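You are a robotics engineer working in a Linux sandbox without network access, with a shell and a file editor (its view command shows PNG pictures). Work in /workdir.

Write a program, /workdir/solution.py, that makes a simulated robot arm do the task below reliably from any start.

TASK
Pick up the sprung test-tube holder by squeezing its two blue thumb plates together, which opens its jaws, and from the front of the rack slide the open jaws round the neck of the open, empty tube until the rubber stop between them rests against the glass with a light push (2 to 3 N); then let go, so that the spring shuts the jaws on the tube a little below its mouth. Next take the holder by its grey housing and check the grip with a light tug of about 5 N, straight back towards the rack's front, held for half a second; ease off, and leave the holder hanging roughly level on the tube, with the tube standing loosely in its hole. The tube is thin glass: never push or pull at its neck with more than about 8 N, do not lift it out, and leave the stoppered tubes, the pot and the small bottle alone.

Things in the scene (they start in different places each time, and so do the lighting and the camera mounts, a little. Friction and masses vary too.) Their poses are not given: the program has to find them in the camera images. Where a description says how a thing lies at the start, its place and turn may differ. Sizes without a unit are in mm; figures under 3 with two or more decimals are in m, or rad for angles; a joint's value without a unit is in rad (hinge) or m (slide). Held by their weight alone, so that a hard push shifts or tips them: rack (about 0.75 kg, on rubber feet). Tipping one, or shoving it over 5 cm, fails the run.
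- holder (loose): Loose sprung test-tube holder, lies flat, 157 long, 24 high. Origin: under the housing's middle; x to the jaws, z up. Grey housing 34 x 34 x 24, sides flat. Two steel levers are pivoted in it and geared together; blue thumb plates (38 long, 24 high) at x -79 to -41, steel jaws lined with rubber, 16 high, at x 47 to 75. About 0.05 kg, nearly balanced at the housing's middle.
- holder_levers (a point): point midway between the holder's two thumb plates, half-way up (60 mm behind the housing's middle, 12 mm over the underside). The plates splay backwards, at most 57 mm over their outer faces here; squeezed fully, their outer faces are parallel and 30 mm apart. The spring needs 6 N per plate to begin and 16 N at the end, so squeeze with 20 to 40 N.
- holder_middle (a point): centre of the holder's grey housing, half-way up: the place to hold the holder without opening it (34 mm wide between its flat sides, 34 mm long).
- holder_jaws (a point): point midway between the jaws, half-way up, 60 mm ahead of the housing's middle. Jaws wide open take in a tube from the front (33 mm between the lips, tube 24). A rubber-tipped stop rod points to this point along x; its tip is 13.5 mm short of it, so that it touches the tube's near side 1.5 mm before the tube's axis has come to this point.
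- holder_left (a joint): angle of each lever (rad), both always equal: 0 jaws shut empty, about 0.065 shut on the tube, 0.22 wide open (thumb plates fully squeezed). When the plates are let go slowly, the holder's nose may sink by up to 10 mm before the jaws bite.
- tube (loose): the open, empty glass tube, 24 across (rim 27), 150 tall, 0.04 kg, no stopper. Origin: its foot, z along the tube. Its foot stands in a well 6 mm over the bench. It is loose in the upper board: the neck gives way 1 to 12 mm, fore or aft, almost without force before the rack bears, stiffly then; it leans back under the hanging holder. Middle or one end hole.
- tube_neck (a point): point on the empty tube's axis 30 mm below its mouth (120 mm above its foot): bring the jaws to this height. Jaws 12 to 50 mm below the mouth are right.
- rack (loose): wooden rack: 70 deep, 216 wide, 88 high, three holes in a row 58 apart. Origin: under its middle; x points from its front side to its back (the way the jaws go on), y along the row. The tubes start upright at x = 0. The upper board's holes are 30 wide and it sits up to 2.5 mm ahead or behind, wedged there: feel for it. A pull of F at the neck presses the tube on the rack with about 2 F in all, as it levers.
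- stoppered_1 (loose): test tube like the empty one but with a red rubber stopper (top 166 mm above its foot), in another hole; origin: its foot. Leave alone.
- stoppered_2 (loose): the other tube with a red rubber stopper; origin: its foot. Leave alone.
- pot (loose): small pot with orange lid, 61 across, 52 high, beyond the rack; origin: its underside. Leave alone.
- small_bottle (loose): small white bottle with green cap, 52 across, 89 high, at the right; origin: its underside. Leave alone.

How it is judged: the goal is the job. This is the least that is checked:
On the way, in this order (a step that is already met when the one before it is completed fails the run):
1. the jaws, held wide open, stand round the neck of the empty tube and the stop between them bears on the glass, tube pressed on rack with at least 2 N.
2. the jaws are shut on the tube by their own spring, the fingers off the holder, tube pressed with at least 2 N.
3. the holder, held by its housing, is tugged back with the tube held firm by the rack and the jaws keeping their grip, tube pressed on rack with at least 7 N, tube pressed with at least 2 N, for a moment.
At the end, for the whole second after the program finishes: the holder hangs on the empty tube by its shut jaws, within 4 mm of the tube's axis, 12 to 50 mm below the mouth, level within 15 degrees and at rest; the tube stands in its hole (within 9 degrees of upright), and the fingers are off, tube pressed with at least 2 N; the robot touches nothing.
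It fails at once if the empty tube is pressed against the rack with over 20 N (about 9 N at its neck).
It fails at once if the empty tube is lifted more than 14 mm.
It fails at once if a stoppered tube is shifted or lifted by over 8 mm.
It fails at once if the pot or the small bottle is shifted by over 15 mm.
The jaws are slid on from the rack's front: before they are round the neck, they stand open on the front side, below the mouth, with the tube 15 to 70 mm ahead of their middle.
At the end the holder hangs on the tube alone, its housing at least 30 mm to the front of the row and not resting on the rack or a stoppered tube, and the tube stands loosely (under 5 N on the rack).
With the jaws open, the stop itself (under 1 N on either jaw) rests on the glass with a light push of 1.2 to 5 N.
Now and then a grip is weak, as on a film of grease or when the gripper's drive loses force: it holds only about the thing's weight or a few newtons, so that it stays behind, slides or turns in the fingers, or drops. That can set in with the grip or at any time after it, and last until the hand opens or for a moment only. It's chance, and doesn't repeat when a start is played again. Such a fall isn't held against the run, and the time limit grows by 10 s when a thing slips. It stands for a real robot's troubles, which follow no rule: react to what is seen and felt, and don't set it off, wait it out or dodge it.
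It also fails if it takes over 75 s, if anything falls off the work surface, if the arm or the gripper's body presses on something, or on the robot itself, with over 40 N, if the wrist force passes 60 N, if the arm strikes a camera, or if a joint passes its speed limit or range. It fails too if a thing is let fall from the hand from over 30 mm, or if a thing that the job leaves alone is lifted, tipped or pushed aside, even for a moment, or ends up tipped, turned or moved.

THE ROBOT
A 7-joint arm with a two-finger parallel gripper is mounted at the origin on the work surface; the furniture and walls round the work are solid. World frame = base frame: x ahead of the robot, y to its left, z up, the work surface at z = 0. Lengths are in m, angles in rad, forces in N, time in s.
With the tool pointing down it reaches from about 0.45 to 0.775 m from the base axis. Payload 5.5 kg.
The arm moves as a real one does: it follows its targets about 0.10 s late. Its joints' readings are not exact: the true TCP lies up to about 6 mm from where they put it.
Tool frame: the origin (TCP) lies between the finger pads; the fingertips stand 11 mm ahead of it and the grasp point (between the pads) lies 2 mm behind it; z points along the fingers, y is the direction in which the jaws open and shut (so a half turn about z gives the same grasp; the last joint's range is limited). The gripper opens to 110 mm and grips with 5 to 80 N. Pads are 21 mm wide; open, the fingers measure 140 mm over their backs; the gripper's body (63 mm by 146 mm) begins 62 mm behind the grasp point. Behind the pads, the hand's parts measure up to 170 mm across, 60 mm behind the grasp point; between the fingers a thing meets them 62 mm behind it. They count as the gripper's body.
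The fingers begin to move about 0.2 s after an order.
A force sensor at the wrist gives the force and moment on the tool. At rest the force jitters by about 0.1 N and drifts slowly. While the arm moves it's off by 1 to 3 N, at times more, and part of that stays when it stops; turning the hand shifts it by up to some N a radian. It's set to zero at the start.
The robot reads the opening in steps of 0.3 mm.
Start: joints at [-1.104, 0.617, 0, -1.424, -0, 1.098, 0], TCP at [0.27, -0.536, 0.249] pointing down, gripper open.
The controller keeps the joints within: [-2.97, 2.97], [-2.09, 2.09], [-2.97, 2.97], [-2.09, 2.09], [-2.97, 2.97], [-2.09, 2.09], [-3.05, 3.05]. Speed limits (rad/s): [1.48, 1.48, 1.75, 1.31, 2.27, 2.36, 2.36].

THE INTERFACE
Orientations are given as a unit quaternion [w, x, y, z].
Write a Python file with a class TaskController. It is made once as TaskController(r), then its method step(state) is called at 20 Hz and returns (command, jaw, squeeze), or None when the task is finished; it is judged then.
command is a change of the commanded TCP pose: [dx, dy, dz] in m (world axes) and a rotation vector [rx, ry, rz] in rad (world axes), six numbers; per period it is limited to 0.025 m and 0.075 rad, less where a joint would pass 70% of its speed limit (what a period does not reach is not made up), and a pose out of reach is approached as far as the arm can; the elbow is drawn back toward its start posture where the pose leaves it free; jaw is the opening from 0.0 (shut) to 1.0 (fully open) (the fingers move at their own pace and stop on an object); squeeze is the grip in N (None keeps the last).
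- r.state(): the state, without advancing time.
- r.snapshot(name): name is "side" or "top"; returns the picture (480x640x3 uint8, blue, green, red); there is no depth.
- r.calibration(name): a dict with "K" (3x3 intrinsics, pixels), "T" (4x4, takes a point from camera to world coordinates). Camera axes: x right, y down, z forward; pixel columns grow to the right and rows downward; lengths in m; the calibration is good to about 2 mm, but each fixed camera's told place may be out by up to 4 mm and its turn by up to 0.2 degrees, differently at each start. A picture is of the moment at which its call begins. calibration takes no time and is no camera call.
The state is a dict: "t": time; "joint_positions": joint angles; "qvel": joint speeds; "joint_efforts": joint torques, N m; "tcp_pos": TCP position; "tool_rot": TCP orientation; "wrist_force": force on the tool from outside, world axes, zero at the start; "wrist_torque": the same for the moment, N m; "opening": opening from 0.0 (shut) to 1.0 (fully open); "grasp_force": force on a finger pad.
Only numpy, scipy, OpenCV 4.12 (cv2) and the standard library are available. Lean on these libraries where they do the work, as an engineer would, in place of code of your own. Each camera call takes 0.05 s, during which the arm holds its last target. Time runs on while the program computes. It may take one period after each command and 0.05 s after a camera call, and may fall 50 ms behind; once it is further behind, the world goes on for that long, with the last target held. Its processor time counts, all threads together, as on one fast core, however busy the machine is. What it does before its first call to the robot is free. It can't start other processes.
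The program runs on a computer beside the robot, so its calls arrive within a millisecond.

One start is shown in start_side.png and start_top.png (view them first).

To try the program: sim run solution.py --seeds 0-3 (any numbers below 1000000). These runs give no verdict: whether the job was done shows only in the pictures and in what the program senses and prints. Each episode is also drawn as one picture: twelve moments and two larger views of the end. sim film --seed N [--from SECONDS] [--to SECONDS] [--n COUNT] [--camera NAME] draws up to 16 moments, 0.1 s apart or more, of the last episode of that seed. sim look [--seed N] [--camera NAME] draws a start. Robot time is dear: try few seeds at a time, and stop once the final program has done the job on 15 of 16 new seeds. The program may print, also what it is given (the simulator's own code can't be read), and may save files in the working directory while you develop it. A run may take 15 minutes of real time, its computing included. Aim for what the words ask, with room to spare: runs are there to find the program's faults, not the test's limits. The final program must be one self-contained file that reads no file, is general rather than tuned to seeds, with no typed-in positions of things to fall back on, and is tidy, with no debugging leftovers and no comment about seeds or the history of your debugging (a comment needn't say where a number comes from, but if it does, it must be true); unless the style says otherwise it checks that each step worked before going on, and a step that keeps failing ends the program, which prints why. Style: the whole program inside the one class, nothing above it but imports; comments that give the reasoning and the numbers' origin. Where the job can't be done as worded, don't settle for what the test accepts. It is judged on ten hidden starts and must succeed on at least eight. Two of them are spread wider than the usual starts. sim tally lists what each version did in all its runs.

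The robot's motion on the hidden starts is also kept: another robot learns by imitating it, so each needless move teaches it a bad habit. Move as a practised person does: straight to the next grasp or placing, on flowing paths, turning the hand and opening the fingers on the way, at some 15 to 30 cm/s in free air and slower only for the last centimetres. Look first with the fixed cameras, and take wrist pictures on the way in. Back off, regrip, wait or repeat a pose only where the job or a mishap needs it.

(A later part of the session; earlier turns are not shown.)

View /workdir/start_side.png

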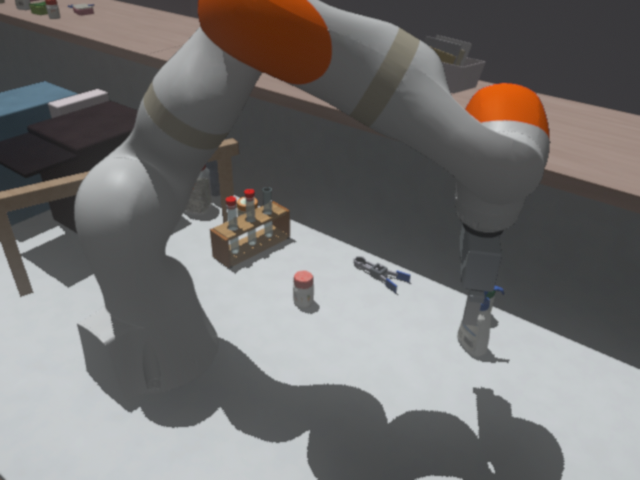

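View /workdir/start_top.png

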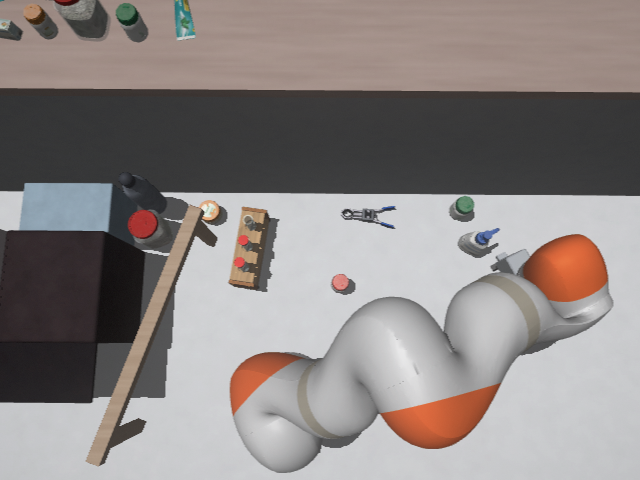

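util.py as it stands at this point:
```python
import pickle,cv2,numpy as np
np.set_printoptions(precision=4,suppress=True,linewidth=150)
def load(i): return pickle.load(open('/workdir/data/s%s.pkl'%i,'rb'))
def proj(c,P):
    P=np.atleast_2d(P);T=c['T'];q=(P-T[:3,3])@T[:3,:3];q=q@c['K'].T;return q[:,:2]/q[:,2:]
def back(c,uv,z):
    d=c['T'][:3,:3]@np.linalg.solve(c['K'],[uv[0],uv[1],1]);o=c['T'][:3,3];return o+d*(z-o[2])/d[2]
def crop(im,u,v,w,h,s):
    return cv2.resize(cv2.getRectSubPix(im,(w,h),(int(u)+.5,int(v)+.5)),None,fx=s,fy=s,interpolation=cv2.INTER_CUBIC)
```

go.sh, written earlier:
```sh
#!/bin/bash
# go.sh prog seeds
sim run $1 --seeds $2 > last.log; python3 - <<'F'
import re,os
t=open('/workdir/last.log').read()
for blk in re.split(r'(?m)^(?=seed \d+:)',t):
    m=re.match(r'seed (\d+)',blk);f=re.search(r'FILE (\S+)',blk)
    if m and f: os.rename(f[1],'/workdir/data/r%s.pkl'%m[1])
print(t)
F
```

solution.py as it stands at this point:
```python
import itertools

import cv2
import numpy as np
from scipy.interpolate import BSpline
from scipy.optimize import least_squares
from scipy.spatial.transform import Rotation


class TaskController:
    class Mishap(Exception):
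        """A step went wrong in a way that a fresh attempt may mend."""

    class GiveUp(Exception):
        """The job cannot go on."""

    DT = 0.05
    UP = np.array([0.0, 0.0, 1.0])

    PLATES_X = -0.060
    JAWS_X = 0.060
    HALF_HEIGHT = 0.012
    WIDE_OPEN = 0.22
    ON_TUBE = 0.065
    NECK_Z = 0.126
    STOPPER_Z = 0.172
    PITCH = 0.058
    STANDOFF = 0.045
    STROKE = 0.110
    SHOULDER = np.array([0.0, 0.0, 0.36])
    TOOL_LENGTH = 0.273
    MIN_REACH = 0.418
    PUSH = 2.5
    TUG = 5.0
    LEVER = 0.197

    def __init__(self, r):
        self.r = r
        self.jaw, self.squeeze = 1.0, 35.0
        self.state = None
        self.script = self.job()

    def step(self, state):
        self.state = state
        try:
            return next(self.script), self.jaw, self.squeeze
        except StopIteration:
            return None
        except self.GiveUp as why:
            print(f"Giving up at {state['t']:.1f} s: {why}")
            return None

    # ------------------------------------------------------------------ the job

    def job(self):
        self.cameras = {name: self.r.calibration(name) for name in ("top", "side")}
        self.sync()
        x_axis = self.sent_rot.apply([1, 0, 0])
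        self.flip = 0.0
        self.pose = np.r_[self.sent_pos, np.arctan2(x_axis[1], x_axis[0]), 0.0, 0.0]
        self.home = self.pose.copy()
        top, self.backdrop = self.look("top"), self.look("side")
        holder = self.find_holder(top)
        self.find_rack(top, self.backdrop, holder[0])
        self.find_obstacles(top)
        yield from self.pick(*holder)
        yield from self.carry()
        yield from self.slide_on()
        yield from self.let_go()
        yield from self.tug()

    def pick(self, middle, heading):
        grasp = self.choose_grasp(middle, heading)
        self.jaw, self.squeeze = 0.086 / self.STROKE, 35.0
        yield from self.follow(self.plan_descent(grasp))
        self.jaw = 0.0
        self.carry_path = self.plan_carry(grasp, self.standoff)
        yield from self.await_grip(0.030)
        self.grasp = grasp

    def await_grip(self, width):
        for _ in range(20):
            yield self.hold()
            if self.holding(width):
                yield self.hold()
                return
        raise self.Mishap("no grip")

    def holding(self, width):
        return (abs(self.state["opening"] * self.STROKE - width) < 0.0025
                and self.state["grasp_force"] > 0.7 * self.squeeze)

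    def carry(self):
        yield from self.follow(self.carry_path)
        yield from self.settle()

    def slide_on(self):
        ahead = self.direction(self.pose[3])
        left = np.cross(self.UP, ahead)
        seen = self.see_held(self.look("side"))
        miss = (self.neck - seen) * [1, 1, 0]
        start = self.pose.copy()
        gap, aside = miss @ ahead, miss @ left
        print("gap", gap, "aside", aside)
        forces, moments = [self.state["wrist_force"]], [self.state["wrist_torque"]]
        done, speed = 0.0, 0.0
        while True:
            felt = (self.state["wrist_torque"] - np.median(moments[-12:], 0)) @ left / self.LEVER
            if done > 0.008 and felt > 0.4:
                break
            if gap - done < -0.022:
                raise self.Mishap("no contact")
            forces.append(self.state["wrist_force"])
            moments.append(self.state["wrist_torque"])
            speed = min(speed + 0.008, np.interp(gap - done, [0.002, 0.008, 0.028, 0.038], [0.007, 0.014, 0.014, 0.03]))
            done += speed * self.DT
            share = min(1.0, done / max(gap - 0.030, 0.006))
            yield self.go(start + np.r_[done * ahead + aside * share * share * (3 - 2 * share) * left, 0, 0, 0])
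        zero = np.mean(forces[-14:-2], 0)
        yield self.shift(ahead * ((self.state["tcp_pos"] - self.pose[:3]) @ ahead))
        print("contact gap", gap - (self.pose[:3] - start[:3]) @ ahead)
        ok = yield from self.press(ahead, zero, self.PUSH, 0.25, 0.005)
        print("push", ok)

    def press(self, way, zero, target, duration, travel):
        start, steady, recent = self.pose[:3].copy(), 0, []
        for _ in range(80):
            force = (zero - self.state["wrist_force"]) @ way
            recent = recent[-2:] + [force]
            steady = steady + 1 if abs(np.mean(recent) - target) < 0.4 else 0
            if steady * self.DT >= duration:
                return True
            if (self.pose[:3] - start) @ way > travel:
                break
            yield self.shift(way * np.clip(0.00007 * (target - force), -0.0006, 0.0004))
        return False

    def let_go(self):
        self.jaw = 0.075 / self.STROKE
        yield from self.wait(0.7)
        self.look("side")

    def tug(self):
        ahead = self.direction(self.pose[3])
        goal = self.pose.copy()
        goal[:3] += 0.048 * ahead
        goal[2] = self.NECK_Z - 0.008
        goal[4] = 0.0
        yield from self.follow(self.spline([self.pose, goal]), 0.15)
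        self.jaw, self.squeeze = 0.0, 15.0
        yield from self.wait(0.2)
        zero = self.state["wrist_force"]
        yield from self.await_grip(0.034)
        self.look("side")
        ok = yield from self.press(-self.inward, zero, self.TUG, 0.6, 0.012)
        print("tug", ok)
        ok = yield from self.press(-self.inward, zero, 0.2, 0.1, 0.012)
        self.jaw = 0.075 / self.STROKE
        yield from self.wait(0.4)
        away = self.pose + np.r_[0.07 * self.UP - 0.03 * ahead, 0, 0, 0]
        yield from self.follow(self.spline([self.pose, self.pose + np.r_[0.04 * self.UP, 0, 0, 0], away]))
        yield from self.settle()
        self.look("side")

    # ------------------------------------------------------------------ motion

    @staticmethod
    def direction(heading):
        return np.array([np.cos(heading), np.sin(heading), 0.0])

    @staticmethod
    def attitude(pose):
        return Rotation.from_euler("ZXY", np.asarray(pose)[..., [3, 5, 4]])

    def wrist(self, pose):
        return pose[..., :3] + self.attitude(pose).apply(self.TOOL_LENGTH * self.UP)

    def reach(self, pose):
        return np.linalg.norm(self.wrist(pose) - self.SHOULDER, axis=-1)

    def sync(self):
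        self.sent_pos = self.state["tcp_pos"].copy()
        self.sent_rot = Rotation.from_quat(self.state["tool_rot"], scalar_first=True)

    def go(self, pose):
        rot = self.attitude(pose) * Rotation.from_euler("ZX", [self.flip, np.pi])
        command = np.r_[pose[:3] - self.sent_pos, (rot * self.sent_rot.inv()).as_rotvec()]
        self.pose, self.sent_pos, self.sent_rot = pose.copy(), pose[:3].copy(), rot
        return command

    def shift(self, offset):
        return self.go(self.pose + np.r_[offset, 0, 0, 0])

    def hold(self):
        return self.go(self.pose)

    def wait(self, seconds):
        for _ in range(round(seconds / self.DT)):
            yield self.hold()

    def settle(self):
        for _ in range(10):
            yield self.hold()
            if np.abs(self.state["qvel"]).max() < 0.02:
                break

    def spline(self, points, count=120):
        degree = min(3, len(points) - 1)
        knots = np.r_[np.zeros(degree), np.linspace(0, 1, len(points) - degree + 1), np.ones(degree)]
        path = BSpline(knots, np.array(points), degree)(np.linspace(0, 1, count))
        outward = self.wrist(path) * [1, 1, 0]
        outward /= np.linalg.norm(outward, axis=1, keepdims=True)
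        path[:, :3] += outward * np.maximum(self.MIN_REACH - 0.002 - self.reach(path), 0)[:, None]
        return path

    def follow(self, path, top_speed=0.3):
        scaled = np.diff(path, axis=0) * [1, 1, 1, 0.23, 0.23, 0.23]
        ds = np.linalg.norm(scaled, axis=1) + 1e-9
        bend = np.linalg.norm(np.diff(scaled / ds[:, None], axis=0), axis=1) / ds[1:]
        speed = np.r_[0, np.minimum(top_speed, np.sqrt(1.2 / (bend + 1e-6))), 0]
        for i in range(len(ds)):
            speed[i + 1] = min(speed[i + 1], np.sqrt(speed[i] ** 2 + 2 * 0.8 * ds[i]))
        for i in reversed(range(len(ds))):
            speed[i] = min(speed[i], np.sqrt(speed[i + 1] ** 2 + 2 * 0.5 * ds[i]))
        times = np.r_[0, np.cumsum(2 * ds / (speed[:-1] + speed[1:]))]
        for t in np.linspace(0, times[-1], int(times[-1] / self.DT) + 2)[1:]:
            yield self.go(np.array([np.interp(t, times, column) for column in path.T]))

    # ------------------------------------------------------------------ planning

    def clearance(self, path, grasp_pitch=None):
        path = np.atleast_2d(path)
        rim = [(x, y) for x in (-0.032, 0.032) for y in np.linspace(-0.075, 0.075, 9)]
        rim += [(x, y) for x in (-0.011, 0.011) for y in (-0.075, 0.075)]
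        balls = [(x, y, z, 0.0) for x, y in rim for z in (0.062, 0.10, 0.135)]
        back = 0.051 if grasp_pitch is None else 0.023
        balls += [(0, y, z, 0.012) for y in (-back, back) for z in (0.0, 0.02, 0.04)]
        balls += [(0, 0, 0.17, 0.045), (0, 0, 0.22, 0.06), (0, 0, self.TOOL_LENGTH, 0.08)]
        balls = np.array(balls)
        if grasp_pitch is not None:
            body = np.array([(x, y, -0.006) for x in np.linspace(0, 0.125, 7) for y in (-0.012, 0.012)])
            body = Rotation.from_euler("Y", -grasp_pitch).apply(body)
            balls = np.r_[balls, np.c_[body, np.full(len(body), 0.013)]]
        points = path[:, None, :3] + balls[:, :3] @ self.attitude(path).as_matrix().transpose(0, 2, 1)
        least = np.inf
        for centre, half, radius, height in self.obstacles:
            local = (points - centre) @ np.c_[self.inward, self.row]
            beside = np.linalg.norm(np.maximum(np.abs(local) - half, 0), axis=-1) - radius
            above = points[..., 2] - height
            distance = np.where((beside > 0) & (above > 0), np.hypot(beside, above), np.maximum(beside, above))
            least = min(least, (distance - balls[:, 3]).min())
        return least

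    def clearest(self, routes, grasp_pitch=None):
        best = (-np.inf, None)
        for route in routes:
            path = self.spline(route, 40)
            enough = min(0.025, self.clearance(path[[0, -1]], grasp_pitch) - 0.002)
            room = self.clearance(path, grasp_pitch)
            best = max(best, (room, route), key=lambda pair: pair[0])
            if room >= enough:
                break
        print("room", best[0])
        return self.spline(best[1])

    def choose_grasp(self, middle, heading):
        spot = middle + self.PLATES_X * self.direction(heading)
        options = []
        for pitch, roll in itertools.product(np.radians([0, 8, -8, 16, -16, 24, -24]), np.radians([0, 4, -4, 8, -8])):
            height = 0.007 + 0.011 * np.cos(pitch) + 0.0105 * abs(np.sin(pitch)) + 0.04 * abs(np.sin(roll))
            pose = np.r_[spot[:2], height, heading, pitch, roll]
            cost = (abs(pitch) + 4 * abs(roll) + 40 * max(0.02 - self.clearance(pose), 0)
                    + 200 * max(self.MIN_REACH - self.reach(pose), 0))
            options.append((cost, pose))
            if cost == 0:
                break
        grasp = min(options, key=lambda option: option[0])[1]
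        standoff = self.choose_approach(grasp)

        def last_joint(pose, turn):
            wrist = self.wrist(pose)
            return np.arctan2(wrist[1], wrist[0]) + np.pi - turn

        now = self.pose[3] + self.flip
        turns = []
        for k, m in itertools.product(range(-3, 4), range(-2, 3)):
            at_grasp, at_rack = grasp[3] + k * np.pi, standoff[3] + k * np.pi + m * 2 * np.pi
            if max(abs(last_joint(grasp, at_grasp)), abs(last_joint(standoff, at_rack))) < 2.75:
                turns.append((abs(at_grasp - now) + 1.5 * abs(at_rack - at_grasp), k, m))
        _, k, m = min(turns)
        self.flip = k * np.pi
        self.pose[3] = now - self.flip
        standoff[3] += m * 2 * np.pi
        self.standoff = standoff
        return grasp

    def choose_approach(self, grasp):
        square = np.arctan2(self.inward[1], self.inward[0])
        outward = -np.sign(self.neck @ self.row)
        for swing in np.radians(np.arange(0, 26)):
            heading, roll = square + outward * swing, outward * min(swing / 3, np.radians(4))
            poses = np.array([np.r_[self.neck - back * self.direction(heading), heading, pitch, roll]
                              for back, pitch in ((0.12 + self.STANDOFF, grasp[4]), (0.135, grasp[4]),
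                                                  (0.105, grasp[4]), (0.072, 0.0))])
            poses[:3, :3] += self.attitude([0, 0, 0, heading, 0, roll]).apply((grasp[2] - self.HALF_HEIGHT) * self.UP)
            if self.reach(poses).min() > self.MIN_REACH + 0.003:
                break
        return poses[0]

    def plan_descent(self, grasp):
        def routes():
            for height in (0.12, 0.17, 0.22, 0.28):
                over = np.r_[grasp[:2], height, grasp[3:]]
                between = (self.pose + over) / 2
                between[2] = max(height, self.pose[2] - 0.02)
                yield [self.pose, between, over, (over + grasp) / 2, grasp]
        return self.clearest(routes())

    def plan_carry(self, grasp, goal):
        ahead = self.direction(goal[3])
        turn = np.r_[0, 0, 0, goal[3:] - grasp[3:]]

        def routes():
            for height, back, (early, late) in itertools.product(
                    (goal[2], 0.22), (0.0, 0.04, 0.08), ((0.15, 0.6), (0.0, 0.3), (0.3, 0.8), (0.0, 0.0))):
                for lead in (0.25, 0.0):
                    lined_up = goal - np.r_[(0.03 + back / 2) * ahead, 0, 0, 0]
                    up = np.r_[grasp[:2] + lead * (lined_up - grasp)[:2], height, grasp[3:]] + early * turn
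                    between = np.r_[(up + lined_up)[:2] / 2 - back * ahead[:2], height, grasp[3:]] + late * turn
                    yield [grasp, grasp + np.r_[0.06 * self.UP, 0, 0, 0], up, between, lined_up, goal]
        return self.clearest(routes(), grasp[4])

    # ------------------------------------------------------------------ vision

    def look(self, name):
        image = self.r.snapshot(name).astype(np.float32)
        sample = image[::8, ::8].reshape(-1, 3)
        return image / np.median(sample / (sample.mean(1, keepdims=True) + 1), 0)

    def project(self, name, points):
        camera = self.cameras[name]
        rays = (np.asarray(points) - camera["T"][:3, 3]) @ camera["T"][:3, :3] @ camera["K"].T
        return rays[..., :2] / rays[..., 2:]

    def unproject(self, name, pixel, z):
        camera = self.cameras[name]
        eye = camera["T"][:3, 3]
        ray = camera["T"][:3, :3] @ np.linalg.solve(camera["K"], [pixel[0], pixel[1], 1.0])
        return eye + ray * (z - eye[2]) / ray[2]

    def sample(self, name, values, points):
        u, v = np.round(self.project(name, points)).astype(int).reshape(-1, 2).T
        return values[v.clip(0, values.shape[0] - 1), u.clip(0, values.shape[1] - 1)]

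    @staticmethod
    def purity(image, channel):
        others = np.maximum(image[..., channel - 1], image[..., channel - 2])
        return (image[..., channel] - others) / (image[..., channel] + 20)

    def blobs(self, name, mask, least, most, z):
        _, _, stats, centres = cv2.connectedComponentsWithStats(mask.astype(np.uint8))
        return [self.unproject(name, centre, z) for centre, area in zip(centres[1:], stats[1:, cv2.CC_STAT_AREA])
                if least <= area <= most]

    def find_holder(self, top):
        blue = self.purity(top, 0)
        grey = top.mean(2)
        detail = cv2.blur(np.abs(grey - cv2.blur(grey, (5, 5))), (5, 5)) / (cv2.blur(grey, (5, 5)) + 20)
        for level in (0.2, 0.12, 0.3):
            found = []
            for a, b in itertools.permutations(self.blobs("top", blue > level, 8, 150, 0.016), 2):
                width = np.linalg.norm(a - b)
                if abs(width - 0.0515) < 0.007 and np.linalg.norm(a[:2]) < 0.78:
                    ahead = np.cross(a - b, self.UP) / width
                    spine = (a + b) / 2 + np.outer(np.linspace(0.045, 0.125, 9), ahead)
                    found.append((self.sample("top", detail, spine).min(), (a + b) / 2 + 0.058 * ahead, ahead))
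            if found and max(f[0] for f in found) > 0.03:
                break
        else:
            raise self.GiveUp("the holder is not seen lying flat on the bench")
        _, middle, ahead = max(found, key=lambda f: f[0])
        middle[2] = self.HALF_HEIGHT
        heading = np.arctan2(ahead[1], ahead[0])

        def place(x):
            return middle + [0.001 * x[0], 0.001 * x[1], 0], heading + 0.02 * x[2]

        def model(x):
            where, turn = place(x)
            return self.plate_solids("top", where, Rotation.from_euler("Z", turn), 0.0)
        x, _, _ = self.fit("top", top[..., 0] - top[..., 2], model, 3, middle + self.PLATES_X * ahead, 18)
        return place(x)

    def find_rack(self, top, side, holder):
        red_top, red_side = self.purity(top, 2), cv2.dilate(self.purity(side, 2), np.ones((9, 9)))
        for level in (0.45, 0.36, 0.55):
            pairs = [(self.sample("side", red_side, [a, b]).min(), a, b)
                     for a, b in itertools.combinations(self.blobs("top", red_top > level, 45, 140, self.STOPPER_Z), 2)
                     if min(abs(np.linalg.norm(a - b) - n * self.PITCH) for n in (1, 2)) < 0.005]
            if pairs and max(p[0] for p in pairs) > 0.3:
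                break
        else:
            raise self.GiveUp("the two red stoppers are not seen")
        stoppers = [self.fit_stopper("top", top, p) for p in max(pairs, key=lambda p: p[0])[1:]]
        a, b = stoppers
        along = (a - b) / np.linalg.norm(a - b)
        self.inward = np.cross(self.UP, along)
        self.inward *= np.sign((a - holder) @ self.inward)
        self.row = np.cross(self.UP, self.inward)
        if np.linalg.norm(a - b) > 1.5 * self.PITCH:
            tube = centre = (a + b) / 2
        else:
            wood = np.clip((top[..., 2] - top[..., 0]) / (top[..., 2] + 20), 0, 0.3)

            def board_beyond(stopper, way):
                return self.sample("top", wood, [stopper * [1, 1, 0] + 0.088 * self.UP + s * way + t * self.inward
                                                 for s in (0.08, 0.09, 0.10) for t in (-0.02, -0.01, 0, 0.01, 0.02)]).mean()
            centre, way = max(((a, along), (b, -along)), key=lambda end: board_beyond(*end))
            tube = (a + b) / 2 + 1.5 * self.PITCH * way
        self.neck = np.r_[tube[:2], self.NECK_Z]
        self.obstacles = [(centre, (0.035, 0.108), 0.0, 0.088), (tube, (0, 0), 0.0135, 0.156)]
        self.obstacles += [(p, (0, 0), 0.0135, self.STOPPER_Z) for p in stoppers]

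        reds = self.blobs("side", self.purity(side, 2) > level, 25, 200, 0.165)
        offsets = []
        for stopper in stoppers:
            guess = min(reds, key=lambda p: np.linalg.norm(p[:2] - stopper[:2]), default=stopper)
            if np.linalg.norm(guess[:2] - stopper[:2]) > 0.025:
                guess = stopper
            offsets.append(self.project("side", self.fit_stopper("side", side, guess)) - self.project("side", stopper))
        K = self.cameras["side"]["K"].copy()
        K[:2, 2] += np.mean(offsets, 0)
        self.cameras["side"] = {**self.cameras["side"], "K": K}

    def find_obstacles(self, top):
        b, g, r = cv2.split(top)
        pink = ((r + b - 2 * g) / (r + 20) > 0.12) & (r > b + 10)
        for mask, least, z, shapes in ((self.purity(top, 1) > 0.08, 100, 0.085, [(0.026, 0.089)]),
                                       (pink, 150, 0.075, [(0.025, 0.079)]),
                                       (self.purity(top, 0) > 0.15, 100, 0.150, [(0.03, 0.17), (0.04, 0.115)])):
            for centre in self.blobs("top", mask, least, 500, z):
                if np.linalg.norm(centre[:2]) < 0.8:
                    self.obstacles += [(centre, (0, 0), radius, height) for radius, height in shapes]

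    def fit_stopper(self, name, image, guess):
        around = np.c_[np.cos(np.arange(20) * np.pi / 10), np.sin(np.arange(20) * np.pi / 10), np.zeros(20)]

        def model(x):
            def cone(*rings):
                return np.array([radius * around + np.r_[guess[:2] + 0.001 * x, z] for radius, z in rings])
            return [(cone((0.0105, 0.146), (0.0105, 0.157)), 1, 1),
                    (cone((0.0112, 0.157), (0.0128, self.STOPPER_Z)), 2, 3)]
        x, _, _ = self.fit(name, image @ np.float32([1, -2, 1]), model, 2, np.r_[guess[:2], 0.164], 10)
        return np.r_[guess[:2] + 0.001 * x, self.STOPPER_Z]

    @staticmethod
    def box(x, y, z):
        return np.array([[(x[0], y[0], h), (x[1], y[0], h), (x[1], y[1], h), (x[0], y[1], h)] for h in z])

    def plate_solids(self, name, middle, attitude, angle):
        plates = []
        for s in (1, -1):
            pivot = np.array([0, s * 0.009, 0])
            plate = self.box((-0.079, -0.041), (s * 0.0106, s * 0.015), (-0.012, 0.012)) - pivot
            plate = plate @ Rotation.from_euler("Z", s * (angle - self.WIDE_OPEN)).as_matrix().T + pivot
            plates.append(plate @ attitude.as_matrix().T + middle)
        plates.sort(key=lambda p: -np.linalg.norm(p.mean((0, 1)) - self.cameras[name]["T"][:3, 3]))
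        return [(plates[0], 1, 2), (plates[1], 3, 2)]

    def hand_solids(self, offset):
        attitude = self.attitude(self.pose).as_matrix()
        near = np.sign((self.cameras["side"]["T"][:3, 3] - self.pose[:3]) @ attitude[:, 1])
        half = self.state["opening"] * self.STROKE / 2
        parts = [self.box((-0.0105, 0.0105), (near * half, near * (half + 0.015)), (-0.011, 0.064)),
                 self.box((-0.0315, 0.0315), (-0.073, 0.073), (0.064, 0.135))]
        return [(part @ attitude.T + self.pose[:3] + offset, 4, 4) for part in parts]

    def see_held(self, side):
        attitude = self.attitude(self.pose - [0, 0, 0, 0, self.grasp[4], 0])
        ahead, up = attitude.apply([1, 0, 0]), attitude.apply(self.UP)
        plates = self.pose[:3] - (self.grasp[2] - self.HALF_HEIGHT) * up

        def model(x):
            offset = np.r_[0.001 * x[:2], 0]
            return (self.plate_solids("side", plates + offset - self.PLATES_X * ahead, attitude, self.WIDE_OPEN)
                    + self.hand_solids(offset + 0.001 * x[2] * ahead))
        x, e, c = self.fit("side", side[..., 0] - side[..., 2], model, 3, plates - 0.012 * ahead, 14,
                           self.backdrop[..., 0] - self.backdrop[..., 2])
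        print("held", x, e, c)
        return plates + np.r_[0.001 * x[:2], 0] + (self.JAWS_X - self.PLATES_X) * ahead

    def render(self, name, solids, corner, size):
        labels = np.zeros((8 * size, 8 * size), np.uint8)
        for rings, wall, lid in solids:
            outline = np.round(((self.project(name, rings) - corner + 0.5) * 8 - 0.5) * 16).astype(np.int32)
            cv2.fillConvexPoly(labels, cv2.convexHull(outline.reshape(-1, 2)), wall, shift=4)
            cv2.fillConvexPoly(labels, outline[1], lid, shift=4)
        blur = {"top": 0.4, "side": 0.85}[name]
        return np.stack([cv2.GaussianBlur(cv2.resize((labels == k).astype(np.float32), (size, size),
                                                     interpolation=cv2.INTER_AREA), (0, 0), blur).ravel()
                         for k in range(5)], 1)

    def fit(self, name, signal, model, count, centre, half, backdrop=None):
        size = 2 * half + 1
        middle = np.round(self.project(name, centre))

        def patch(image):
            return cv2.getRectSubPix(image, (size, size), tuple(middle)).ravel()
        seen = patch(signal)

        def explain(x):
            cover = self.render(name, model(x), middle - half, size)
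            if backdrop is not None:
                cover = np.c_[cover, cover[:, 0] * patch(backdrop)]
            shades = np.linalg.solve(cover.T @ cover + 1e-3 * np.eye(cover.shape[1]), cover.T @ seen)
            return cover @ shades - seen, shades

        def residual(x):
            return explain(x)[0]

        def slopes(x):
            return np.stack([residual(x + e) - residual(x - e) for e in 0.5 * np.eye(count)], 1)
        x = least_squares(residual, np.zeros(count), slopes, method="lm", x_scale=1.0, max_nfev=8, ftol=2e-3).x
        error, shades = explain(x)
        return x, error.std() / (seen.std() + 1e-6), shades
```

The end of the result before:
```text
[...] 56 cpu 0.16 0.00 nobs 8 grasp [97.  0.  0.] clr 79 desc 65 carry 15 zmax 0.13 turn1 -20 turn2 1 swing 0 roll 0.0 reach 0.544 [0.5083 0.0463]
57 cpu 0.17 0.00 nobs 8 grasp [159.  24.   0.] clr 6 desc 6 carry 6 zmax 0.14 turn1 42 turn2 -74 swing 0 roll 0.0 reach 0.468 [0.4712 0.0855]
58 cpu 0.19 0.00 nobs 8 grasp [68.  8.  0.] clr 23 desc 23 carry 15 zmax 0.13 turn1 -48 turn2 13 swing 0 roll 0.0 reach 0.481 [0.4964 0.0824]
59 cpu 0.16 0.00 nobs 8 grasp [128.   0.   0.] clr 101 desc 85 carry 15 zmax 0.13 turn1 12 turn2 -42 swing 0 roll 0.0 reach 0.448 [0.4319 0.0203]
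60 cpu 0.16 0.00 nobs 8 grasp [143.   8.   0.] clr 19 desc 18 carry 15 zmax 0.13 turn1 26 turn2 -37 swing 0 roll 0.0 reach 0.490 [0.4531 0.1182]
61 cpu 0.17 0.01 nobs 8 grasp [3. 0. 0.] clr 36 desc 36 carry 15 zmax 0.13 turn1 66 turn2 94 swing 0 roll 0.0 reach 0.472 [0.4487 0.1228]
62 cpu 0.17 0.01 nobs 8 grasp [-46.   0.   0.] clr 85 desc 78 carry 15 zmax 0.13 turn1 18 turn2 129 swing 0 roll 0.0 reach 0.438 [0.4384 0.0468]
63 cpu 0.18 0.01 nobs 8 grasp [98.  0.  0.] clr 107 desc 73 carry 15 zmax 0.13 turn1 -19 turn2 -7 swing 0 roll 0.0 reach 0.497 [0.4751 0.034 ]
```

```bash
cd /workdir; sed -i 's/cost = (abs(pitch) + 4 \* abs(roll)/cost = (abs(pitch) + 10 * abs(roll)/' solution.py; ./go.sh dev_touch.py 0-3
```

```text
seed 0: ran (29.6 s, 0.05 s of it while the program computed)
  peaks (forces smoothed over 0.04 s; joint_speed as a share of its limit): {'wrist_N': 3.73, 'joint_speed': 0.51}
  printed:
    room 0.04564452608691949
    FILE /workdir/data/e_1806.pkl
    room 0.015261226035642199
    held [13.313 18.192 -9.413] 0.18760815807522388 [ 0.476 67.339 18.532  9.788  0.049  0.292]
    gap 0.02399955054557896 aside 0.008195363776563115
    contact gap -0.012112721763613832
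    push True
    TOUCH [ 16.034 -12.807] true offset mm 1.613132375134169 pose [ 0.442 -0.087  0.132  1.311  0.     0.   ]
    True
    tug False
    FILE /workdir/data/e_1806.pkl
seed 1: stopped at 21.65 s: the program stopped with an error, or used up its computing time (21.65 s)
  peaks (forces smoothed over 0.04 s; joint_speed as a share of its limit): {'wrist_N': 4.83, 'joint_speed': 0.51}
  printed:
    Traceback (most recent call last):
      File "/workdir/dev.py", line 20, in step
        out=super().step(st)
      File "/workdir/solution.py", line 46, in step
        return next(self.script), self.jaw, self.squeeze
               ~~~~^^^^^^^^^^^^^
      File "/workdir/solution.py", line 70, in job
        yield from self.tug()
      File "/workdir/solution.py", line 153, in tug
        yield from self.await_grip(0.034)
      File "/workdir/solution.py", line 87, in await_grip
        raise self.Mishap("no grip")
    solution.TaskController.Mishap: no grip
    room 0.0697317871736322
    FILE /workdir/data/e_1808.pkl
    room 0.01526122603564217
    held [25.948 17.301 -3.291] 0.8979282293527079 [ 0.601  0.359 -3.514 -3.309  9.291  0.325]
    gap 0.034694329826883454 aside 0.02943526404462075
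    contact gap 0.02796031035742531
    push False
    TOUCH [ 29.283 -13.208] true offset mm 8.037386636329876 pose [ 0.465 -0.035  0.132 -4.461  0.     0.   ]
    True
seed 2: ran (28.3 s, 0.05 s of it while the program computed)
  peaks (forces smoothed over 0.04 s; joint_speed as a share of its limit): {'wrist_N': 3.8, 'joint_speed': 0.51}
  printed:
    room 0.07230756280402434
    FILE /workdir/data/e_1811.pkl
    room 0.015261226035642157
    held [  7.274  16.97  -11.595] 0.19784535347616466 [  0.648  69.98  174.24   23.285  -0.687  -0.483]
    gap 0.026847438593301996 aside 0.003373168335469203
    contact gap -0.007227866506814926
    push True
    TOUCH [19.621 -9.206] true offset mm 5.207232842891636 pose [ 0.464 -0.008  0.132 -4.934  0.     0.   ]
    True
    tug False
    FILE /workdir/data/e_1811.pkl
seed 3: ran (27.2 s)
  peaks (forces smoothed over 0.04 s; joint_speed as a share of its limit): {'wrist_N': 3.83, 'joint_speed': 0.48}
  printed:
    room 0.03946451118615165
    FILE /workdir/data/e_1814.pkl
    room 0.015261226035642157
    held [ 5.335  6.018 -2.578] 0.21993684773330763 [ 0.312 50.934 27.512 35.838 -0.916  0.286]
    gap 0.03925925013508178 aside 0.005632097137355337
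    contact gap -0.010833577550311592
    push True
    TOUCH [  6.388 -22.79 ] true offset mm -8.200962269966915 pose [ 0.479 -0.091  0.132  1.621  0.     0.   ]
    True
    tug False
    FILE /workdir/data/e_1814.pkl
seed 0 drawn, picture: /workdir/pics/film_72_0.png
seed 1 drawn, picture: /workdir/pics/film_72_1.png
seed 2 drawn, picture: /workdir/pics/film_72_2.png
seed 3 drawn, picture: /workdir/pics/film_72_3.png
4 run
```

```bash
cd /workdir; cat > ov.py <<'E'
from util import *
import solution,sys
def restore(pic):
    c=solution.TaskController.__new__(solution.TaskController);c.__dict__.update(pic[3]);return c
def bal(im):
    image=im.astype(np.float32);s=image[::8,::8].reshape(-1,3);return image/np.median(s/(s.mean(1,keepdims=True)+1),0)
def draw(c,im,solids,centre,w=80,h=56,k=6):
    u,v=np.round(c.project('side',centre)).astype(int);u0,v0=u-w//2,v-h//2
    z=cv2.resize(cv2.convertScaleAbs(im[v0:v0+h,u0:u0+w],alpha=1.5),None,fx=k,fy=k,interpolation=cv2.INTER_CUBIC)
    for r,*_ in solids:
        q=(c.project('side',r)-(u0,v0)+.5)*k-.5;cv2.polylines(z,[cv2.convexHull(q.reshape(-1,2).round().astype(np.int32))],True,(0,255,0),1)
    return z
if __name__=='__main__':
    rows=[]
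    for s in sys.argv[1:]:
        log,pics=pickle.load(open('data/r%s.pkl'%s,'rb'));row=[]
        for j,p in enumerate(pics[2:6]):
            c=restore(p);a=c.direction(c.pose[3]);S=[]
            if j==0:
                S=c.plate_solids('side',c.pose[:3]-[0,0,.006]+.06*a,c.attitude(c.pose),.22)+c.hand_solids(np.zeros(3));print(c.cameras['side']['K'][:2,2],c.state['tcp_pos']-c.pose[:3])
            row.append(draw(c,p[1],S,c.pose[:3]+.03*a))
        row+=[row[0]*0]*(4-len(row));rows.append(np.hstack(row))
    cv2.imwrite('pics/z.png',np.vstack(rows))
E
python3 ov.py 0 1 2 3
```

View /workdir/pics/z.png

```text
[317.6099 243.758 ] [0.     0.0001 0.    ]
[322.7643 242.3344] [-0. -0. -0.]
[317.0508 240.7469] [-0. -0. -0.]
[319.0662 242.0027] [-0.  0. -0.]
```

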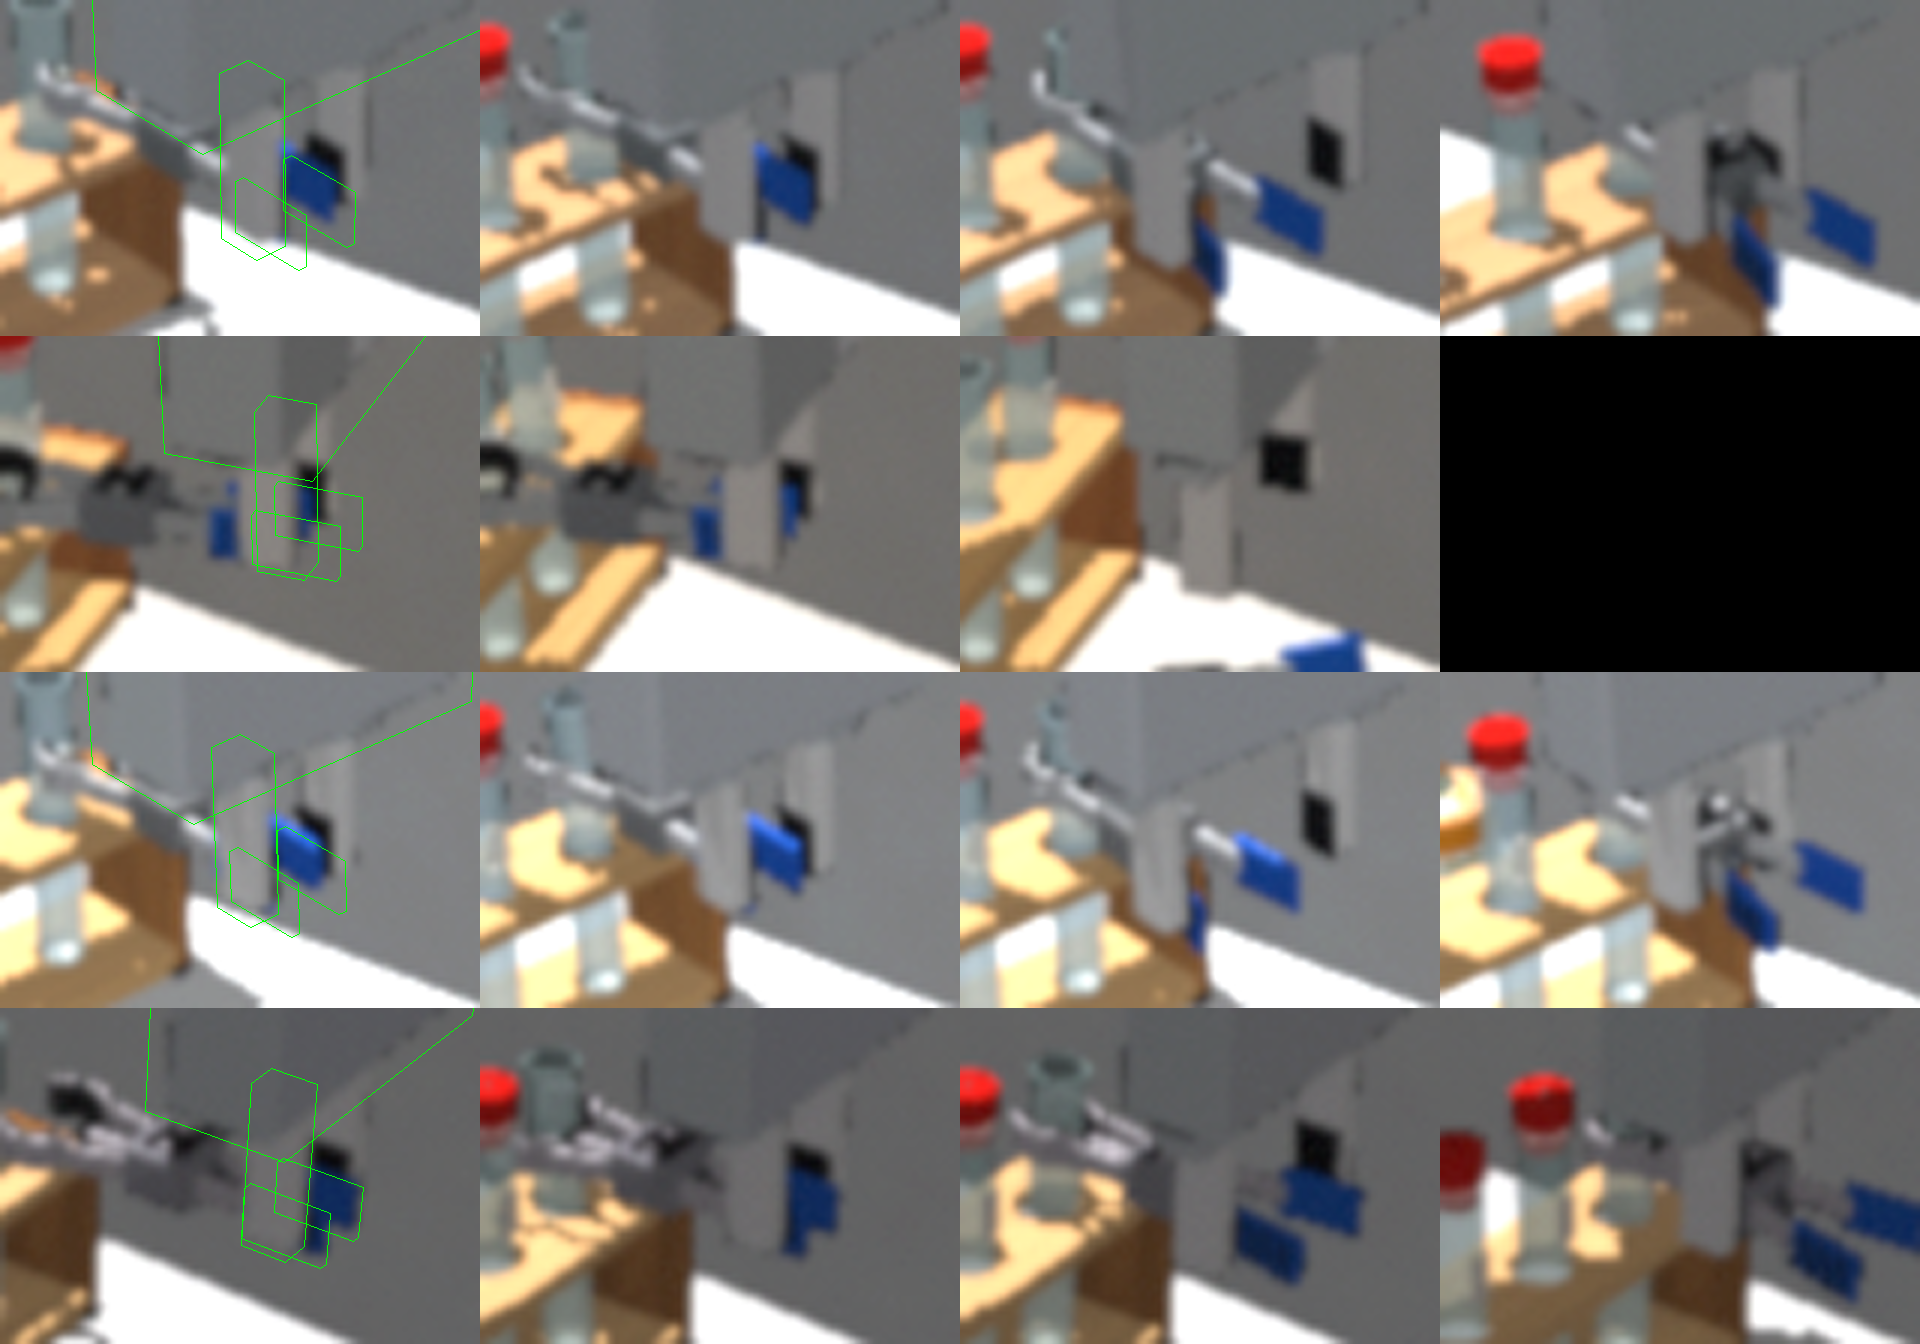

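```bash
cd /workdir; cat > lg.py <<'E'
from util import *
import sys
log,pics=pickle.load(open('data/r%s.pkl'%sys.argv[1],'rb'));t0,t1=float(sys.argv[2]),float(sys.argv[3]);k=int(sys.argv[4]) if len(sys.argv)>4 else 1
L=[l for l in log if t0<=l[1]['t']<=t1];h=L[-1][2][3];B=np.array([[np.cos(h),np.sin(h),0],[-np.sin(h),np.cos(h),0],[0,0,1]]);p0=L[0][2][:3]
for tag,st,p,jaw in L[::k]:
    print('%.2f %-22s'%(st['t'],tag[-22:]),(B@(st['tcp_pos']-p0)*1e3).round(1),'cmd %.1f'%((B@(p[:3]-p0))[0]*1e3),(B@st['wrist_force']).round(1),(B@st['wrist_torque']).round(2),'%.1f %.1f'%(st['opening']*110,st['grasp_force']))
E
python3 lg.py 1 2.5 4.6; sim film --seed 1 --from 2.8 --to 4.3 --n 12 --camera side
```

```text
2.50 pick/follow            [10.4 15.1 28.3] cmd 0.0 [-1.6 -5.3  1.4] [-0.06  0.03 -0.04] 86.1 0.0
2.55 pick/follow            [ 6.   9.  18.8] cmd -1.8 [-0.4 -5.4 -0.5] [-0.08  0.05 -0.04] 86.1 0.0
2.60 pick/follow            [2.5 3.9 8.5] cmd -2.8 [ 0.2 -6.2  1.5] [-0.11  0.06 -0.04] 86.1 0.0
2.65 pick/follow            [-0.1  0.2 -2.1] cmd -3.3 [-1.3 -5.4  1.3] [-0.1   0.05 -0.05] 86.1 0.0
2.70 pick/follow            [ -1.8  -2.3 -12.6] cmd -3.6 [-0.6 -3.   0.8] [-0.07  0.04 -0.05] 86.1 0.0
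2.75 pick/follow            [ -2.7  -3.8 -22.5] cmd -3.6 [ 0.1 -3.8  1.2] [-0.06  0.03 -0.04] 86.1 0.0
2.80 pick/follow            [ -3.2  -4.6 -31.5] cmd -3.7 [ 0.5 -3.5  0.6] [-0.05  0.01 -0.05] 86.1 0.0
2.85 pick/follow            [ -3.4  -5.  -39.2] cmd -3.7 [-0.4 -3.6 -1.2] [-0.03 -0.   -0.04] 86.1 0.0
2.90 pick/follow            [ -3.5  -5.1 -45.8] cmd -3.7 [ 0.9 -4.1 -1.1] [-0.02  0.   -0.05] 86.1 0.0
2.95 pick/follow            [ -3.6  -5.2 -51.1] cmd -3.7 [ 1.6 -3.2 -0.8] [-0.01 -0.01 -0.05] 86.1 0.0
3.00 pick/follow            [ -3.6  -5.2 -55.2] cmd -3.7 [ 1.2 -3.3 -1.6] [-0.01 -0.   -0.04] 86.1 0.0
3.05 pick/await_grip        [ -3.5  -5.2 -57.9] cmd -3.7 [ 0.4 -2.8 -1.2] [-0.01 -0.01 -0.05] 86.1 0.0
3.10 pick/await_grip        [ -3.6  -5.2 -59.6] cmd -3.7 [ 0.5 -3.5 -0.9] [-0.01 -0.   -0.06] 86.1 0.0
3.15 pick/await_grip        [ -3.6  -5.2 -60.5] cmd -3.7 [ 0.1 -3.8 -0.2] [-0.01 -0.   -0.06] 86.1 0.0
3.20 pick/await_grip        [ -3.6  -5.2 -60.7] cmd -3.7 [-0.  -3.8 -0.3] [-0.01  0.   -0.05] 86.1 0.0
3.25 pick/await_grip        [ -3.6  -5.2 -60.8] cmd -3.7 [ 0.  -3.8 -0.1] [-0.01 -0.   -0.06] 86.1 0.0
3.30 pick/await_grip        [ -3.7  -5.2 -60.9] cmd -3.7 [ 0.5 -3.5  0.2] [-0.01 -0.01 -0.05] 76.9 0.0
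3.35 pick/await_grip        [ -3.7  -5.2 -60.9] cmd -3.7 [ 0.4 -3.7  0.3] [-0.05 -0.01 -0.05] 60.3 6.0
3.40 pick/await_grip        [ -3.7  -5.2 -60.9] cmd -3.7 [ 0.1 -3.6  0.6] [ 0.01  0.05 -0.01] 40.9 11.3
3.45 pick/await_grip        [ -3.7  -5.2 -60.9] cmd -3.7 [ 0.4 -3.9  0.2] [-0.01 -0.02 -0.05] 29.2 34.3
3.50 carry/follow           [ -3.7  -5.2 -60.9] cmd -3.7 [ 0.2 -3.9  0.2] [-0.02 -0.02 -0.06] 29.2 34.2
3.55 carry/follow           [ -3.7  -5.2 -60.7] cmd -3.7 [ 0.2 -3.8 -1.1] [-0.    0.   -0.05] 29.2 34.2
3.60 carry/follow           [ -3.6  -5.2 -59.8] cmd -3.7 [ 0.3 -3.6 -2. ] [-0.04  0.   -0.05] 29.2 34.2
3.65 carry/follow           [ -3.6  -5.2 -58.1] cmd -3.6 [ 0.2 -3.6 -3.1] [-0.04  0.01 -0.05] 29.2 34.2
3.70 carry/follow           [ -3.5  -5.3 -54.9] cmd -3.5 [ 0.6 -3.1 -3.7] [-0.04  0.02 -0.05] 29.2 34.2
3.75 carry/follow           [ -3.4  -5.4 -49.8] cmd -3.3 [-1.5 -3.7 -2.8] [-0.04  0.02 -0.05] 29.2 34.2
3.80 carry/follow           [ -3.3  -5.7 -42.8] cmd -3.0 [-1.  -2.9 -2.3] [-0.03  0.02 -0.05] 29.2 34.2
3.85 carry/follow           [ -3.3  -6.3 -34. ] cmd -2.5 [-0.5 -3.8 -3.7] [ 0.    0.03 -0.04] 29.2 34.2
3.90 carry/follow           [ -3.1  -7.4 -23.7] cmd -1.9 [ 1.6 -3.1 -2.6] [ 0.    0.02 -0.04] 29.2 34.2
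3.95 carry/follow           [ -2.8  -9.1 -12.5] cmd -1.3 [ 2.7 -2.1 -4.4] [ 0.    0.03 -0.04] 29.2 34.2
4.00 carry/follow           [ -2.4 -11.5  -1.5] cmd -0.6 [ 0.8 -3.4 -0.7] [-0.01  0.03 -0.04] 29.2 34.2
4.05 carry/follow           [ -1.9 -14.4   8.4] cmd 0.1 [-0.5 -4.8  1.7] [-0.02  0.03 -0.04] 29.2 34.2
4.10 carry/follow           [ -1.3 -17.6  16.9] cmd 0.8 [ 0.7 -3.4  0.9] [-0.03  0.03 -0.05] 29.2 34.2
4.15 carry/follow           [ -0.6 -21.   24. ] cmd 1.5 [-0.8 -2.5  1.6] [-0.03  0.02 -0.05] 29.2 34.2
4.20 carry/follow           [  0.1 -24.4  29.7] cmd 2.1 [ 0.1 -2.6  0.6] [-0.04  0.03 -0.05] 29.2 34.2
4.25 carry/follow           [  0.8 -27.8  34.4] cmd 2.7 [-0.4 -1.6 -0.4] [-0.04  0.02 -0.05] 29.2 34.2
4.30 carry/follow           [  1.5 -31.1  38.3] cmd 3.3 [-1.9 -3.3 -0.2] [-0.04  0.03 -0.05] 29.2 34.2
4.35 carry/follow           [  2.2 -34.3  41.4] cmd 3.9 [-1.6 -2.4  1.2] [-0.04  0.02 -0.05] 29.2 34.2
4.40 carry/follow           [  2.8 -37.4  44. ] cmd 4.5 [-0.1 -3.6  2. ] [-0.03  0.02 -0.04] 29.2 34.2
4.45 carry/follow           [  3.4 -40.4  46.1] cmd 5.0 [-0.2 -2.8  1. ] [-0.03  0.03 -0.04] 29.2 34.2
4.50 carry/follow           [  4.  -43.3  47.8] cmd 5.6 [-0.7 -3.6  1. ] [-0.02  0.04 -0.05] 29.2 34.2
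4.55 carry/follow           [  4.6 -46.1  49.1] cmd 6.1 [-2.9 -2.5  1.1] [-0.02  0.03 -0.05] 29.2 34.2
4.60 carry/follow           [  5.1 -48.9  50.2] cmd 6.7 [-2.1 -1.8  1. ] [-0.02  0.04 -0.04] 29.2 34.2
picture: /workdir/pics/part_0_1.png
```

```bash
cd /workdir; cat > ov2.py <<'E'
from ov import *
rows=[]
for s in sys.argv[1:]:
    log,pics=pickle.load(open('data/r%s.pkl'%s,'rb'));p=pics[2];c=restore(p);c.backdrop=bal(pics[1][1]);side=bal(p[1])
    keep={};f=c.fit
    def fit(name,sig,model,count,centre,half,bd=None):
        r=f(name,sig,model,count,centre,half,bd);m=np.round(c.project(name,centre));n=2*half+1
        cov=c.render(name,model(r[0]),m-half,n);pa=lambda i:cv2.getRectSubPix(i,(n,n),tuple(m))
        keep.update(seen=pa(sig),mod=(np.c_[cov,cov[:,0]*pa(bd).ravel()]@r[2]).reshape(n,n),S=model(r[0]),centre=centre,n=n);return r
    c.fit=fit;c.see_held(side);n=keep['n']
    g=lambda a:cv2.cvtColor(cv2.resize((a*2+60).clip(0,255).astype(np.uint8),None,fx=14,fy=14,interpolation=0),8)
    rows.append(np.hstack([draw(c,p[1],[],keep['centre'],n,n,14),draw(c,p[1],keep['S'],keep['centre'],n,n,14),g(keep['seen']),g(keep['mod'])]))
cv2.imwrite('pics/z.png',np.vstack(rows))
E
python3 ov2.py 0 2 3
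```

View /workdir/pics/z.png

```text
held [13.313  18.1919 -9.4126] 0.18760815807522388 [ 0.4759 67.3394 18.5324  9.7875  0.0493  0.2921]
held [  7.2735  16.9702 -11.5946] 0.19784535347616466 [  0.6482  69.9795 174.2396  23.2846  -0.6871  -0.4835]
held [ 5.3352  6.0177 -2.5779] 0.21993684773330763 [ 0.3122 50.9342 27.5118 35.8383 -0.916   0.2858]
```

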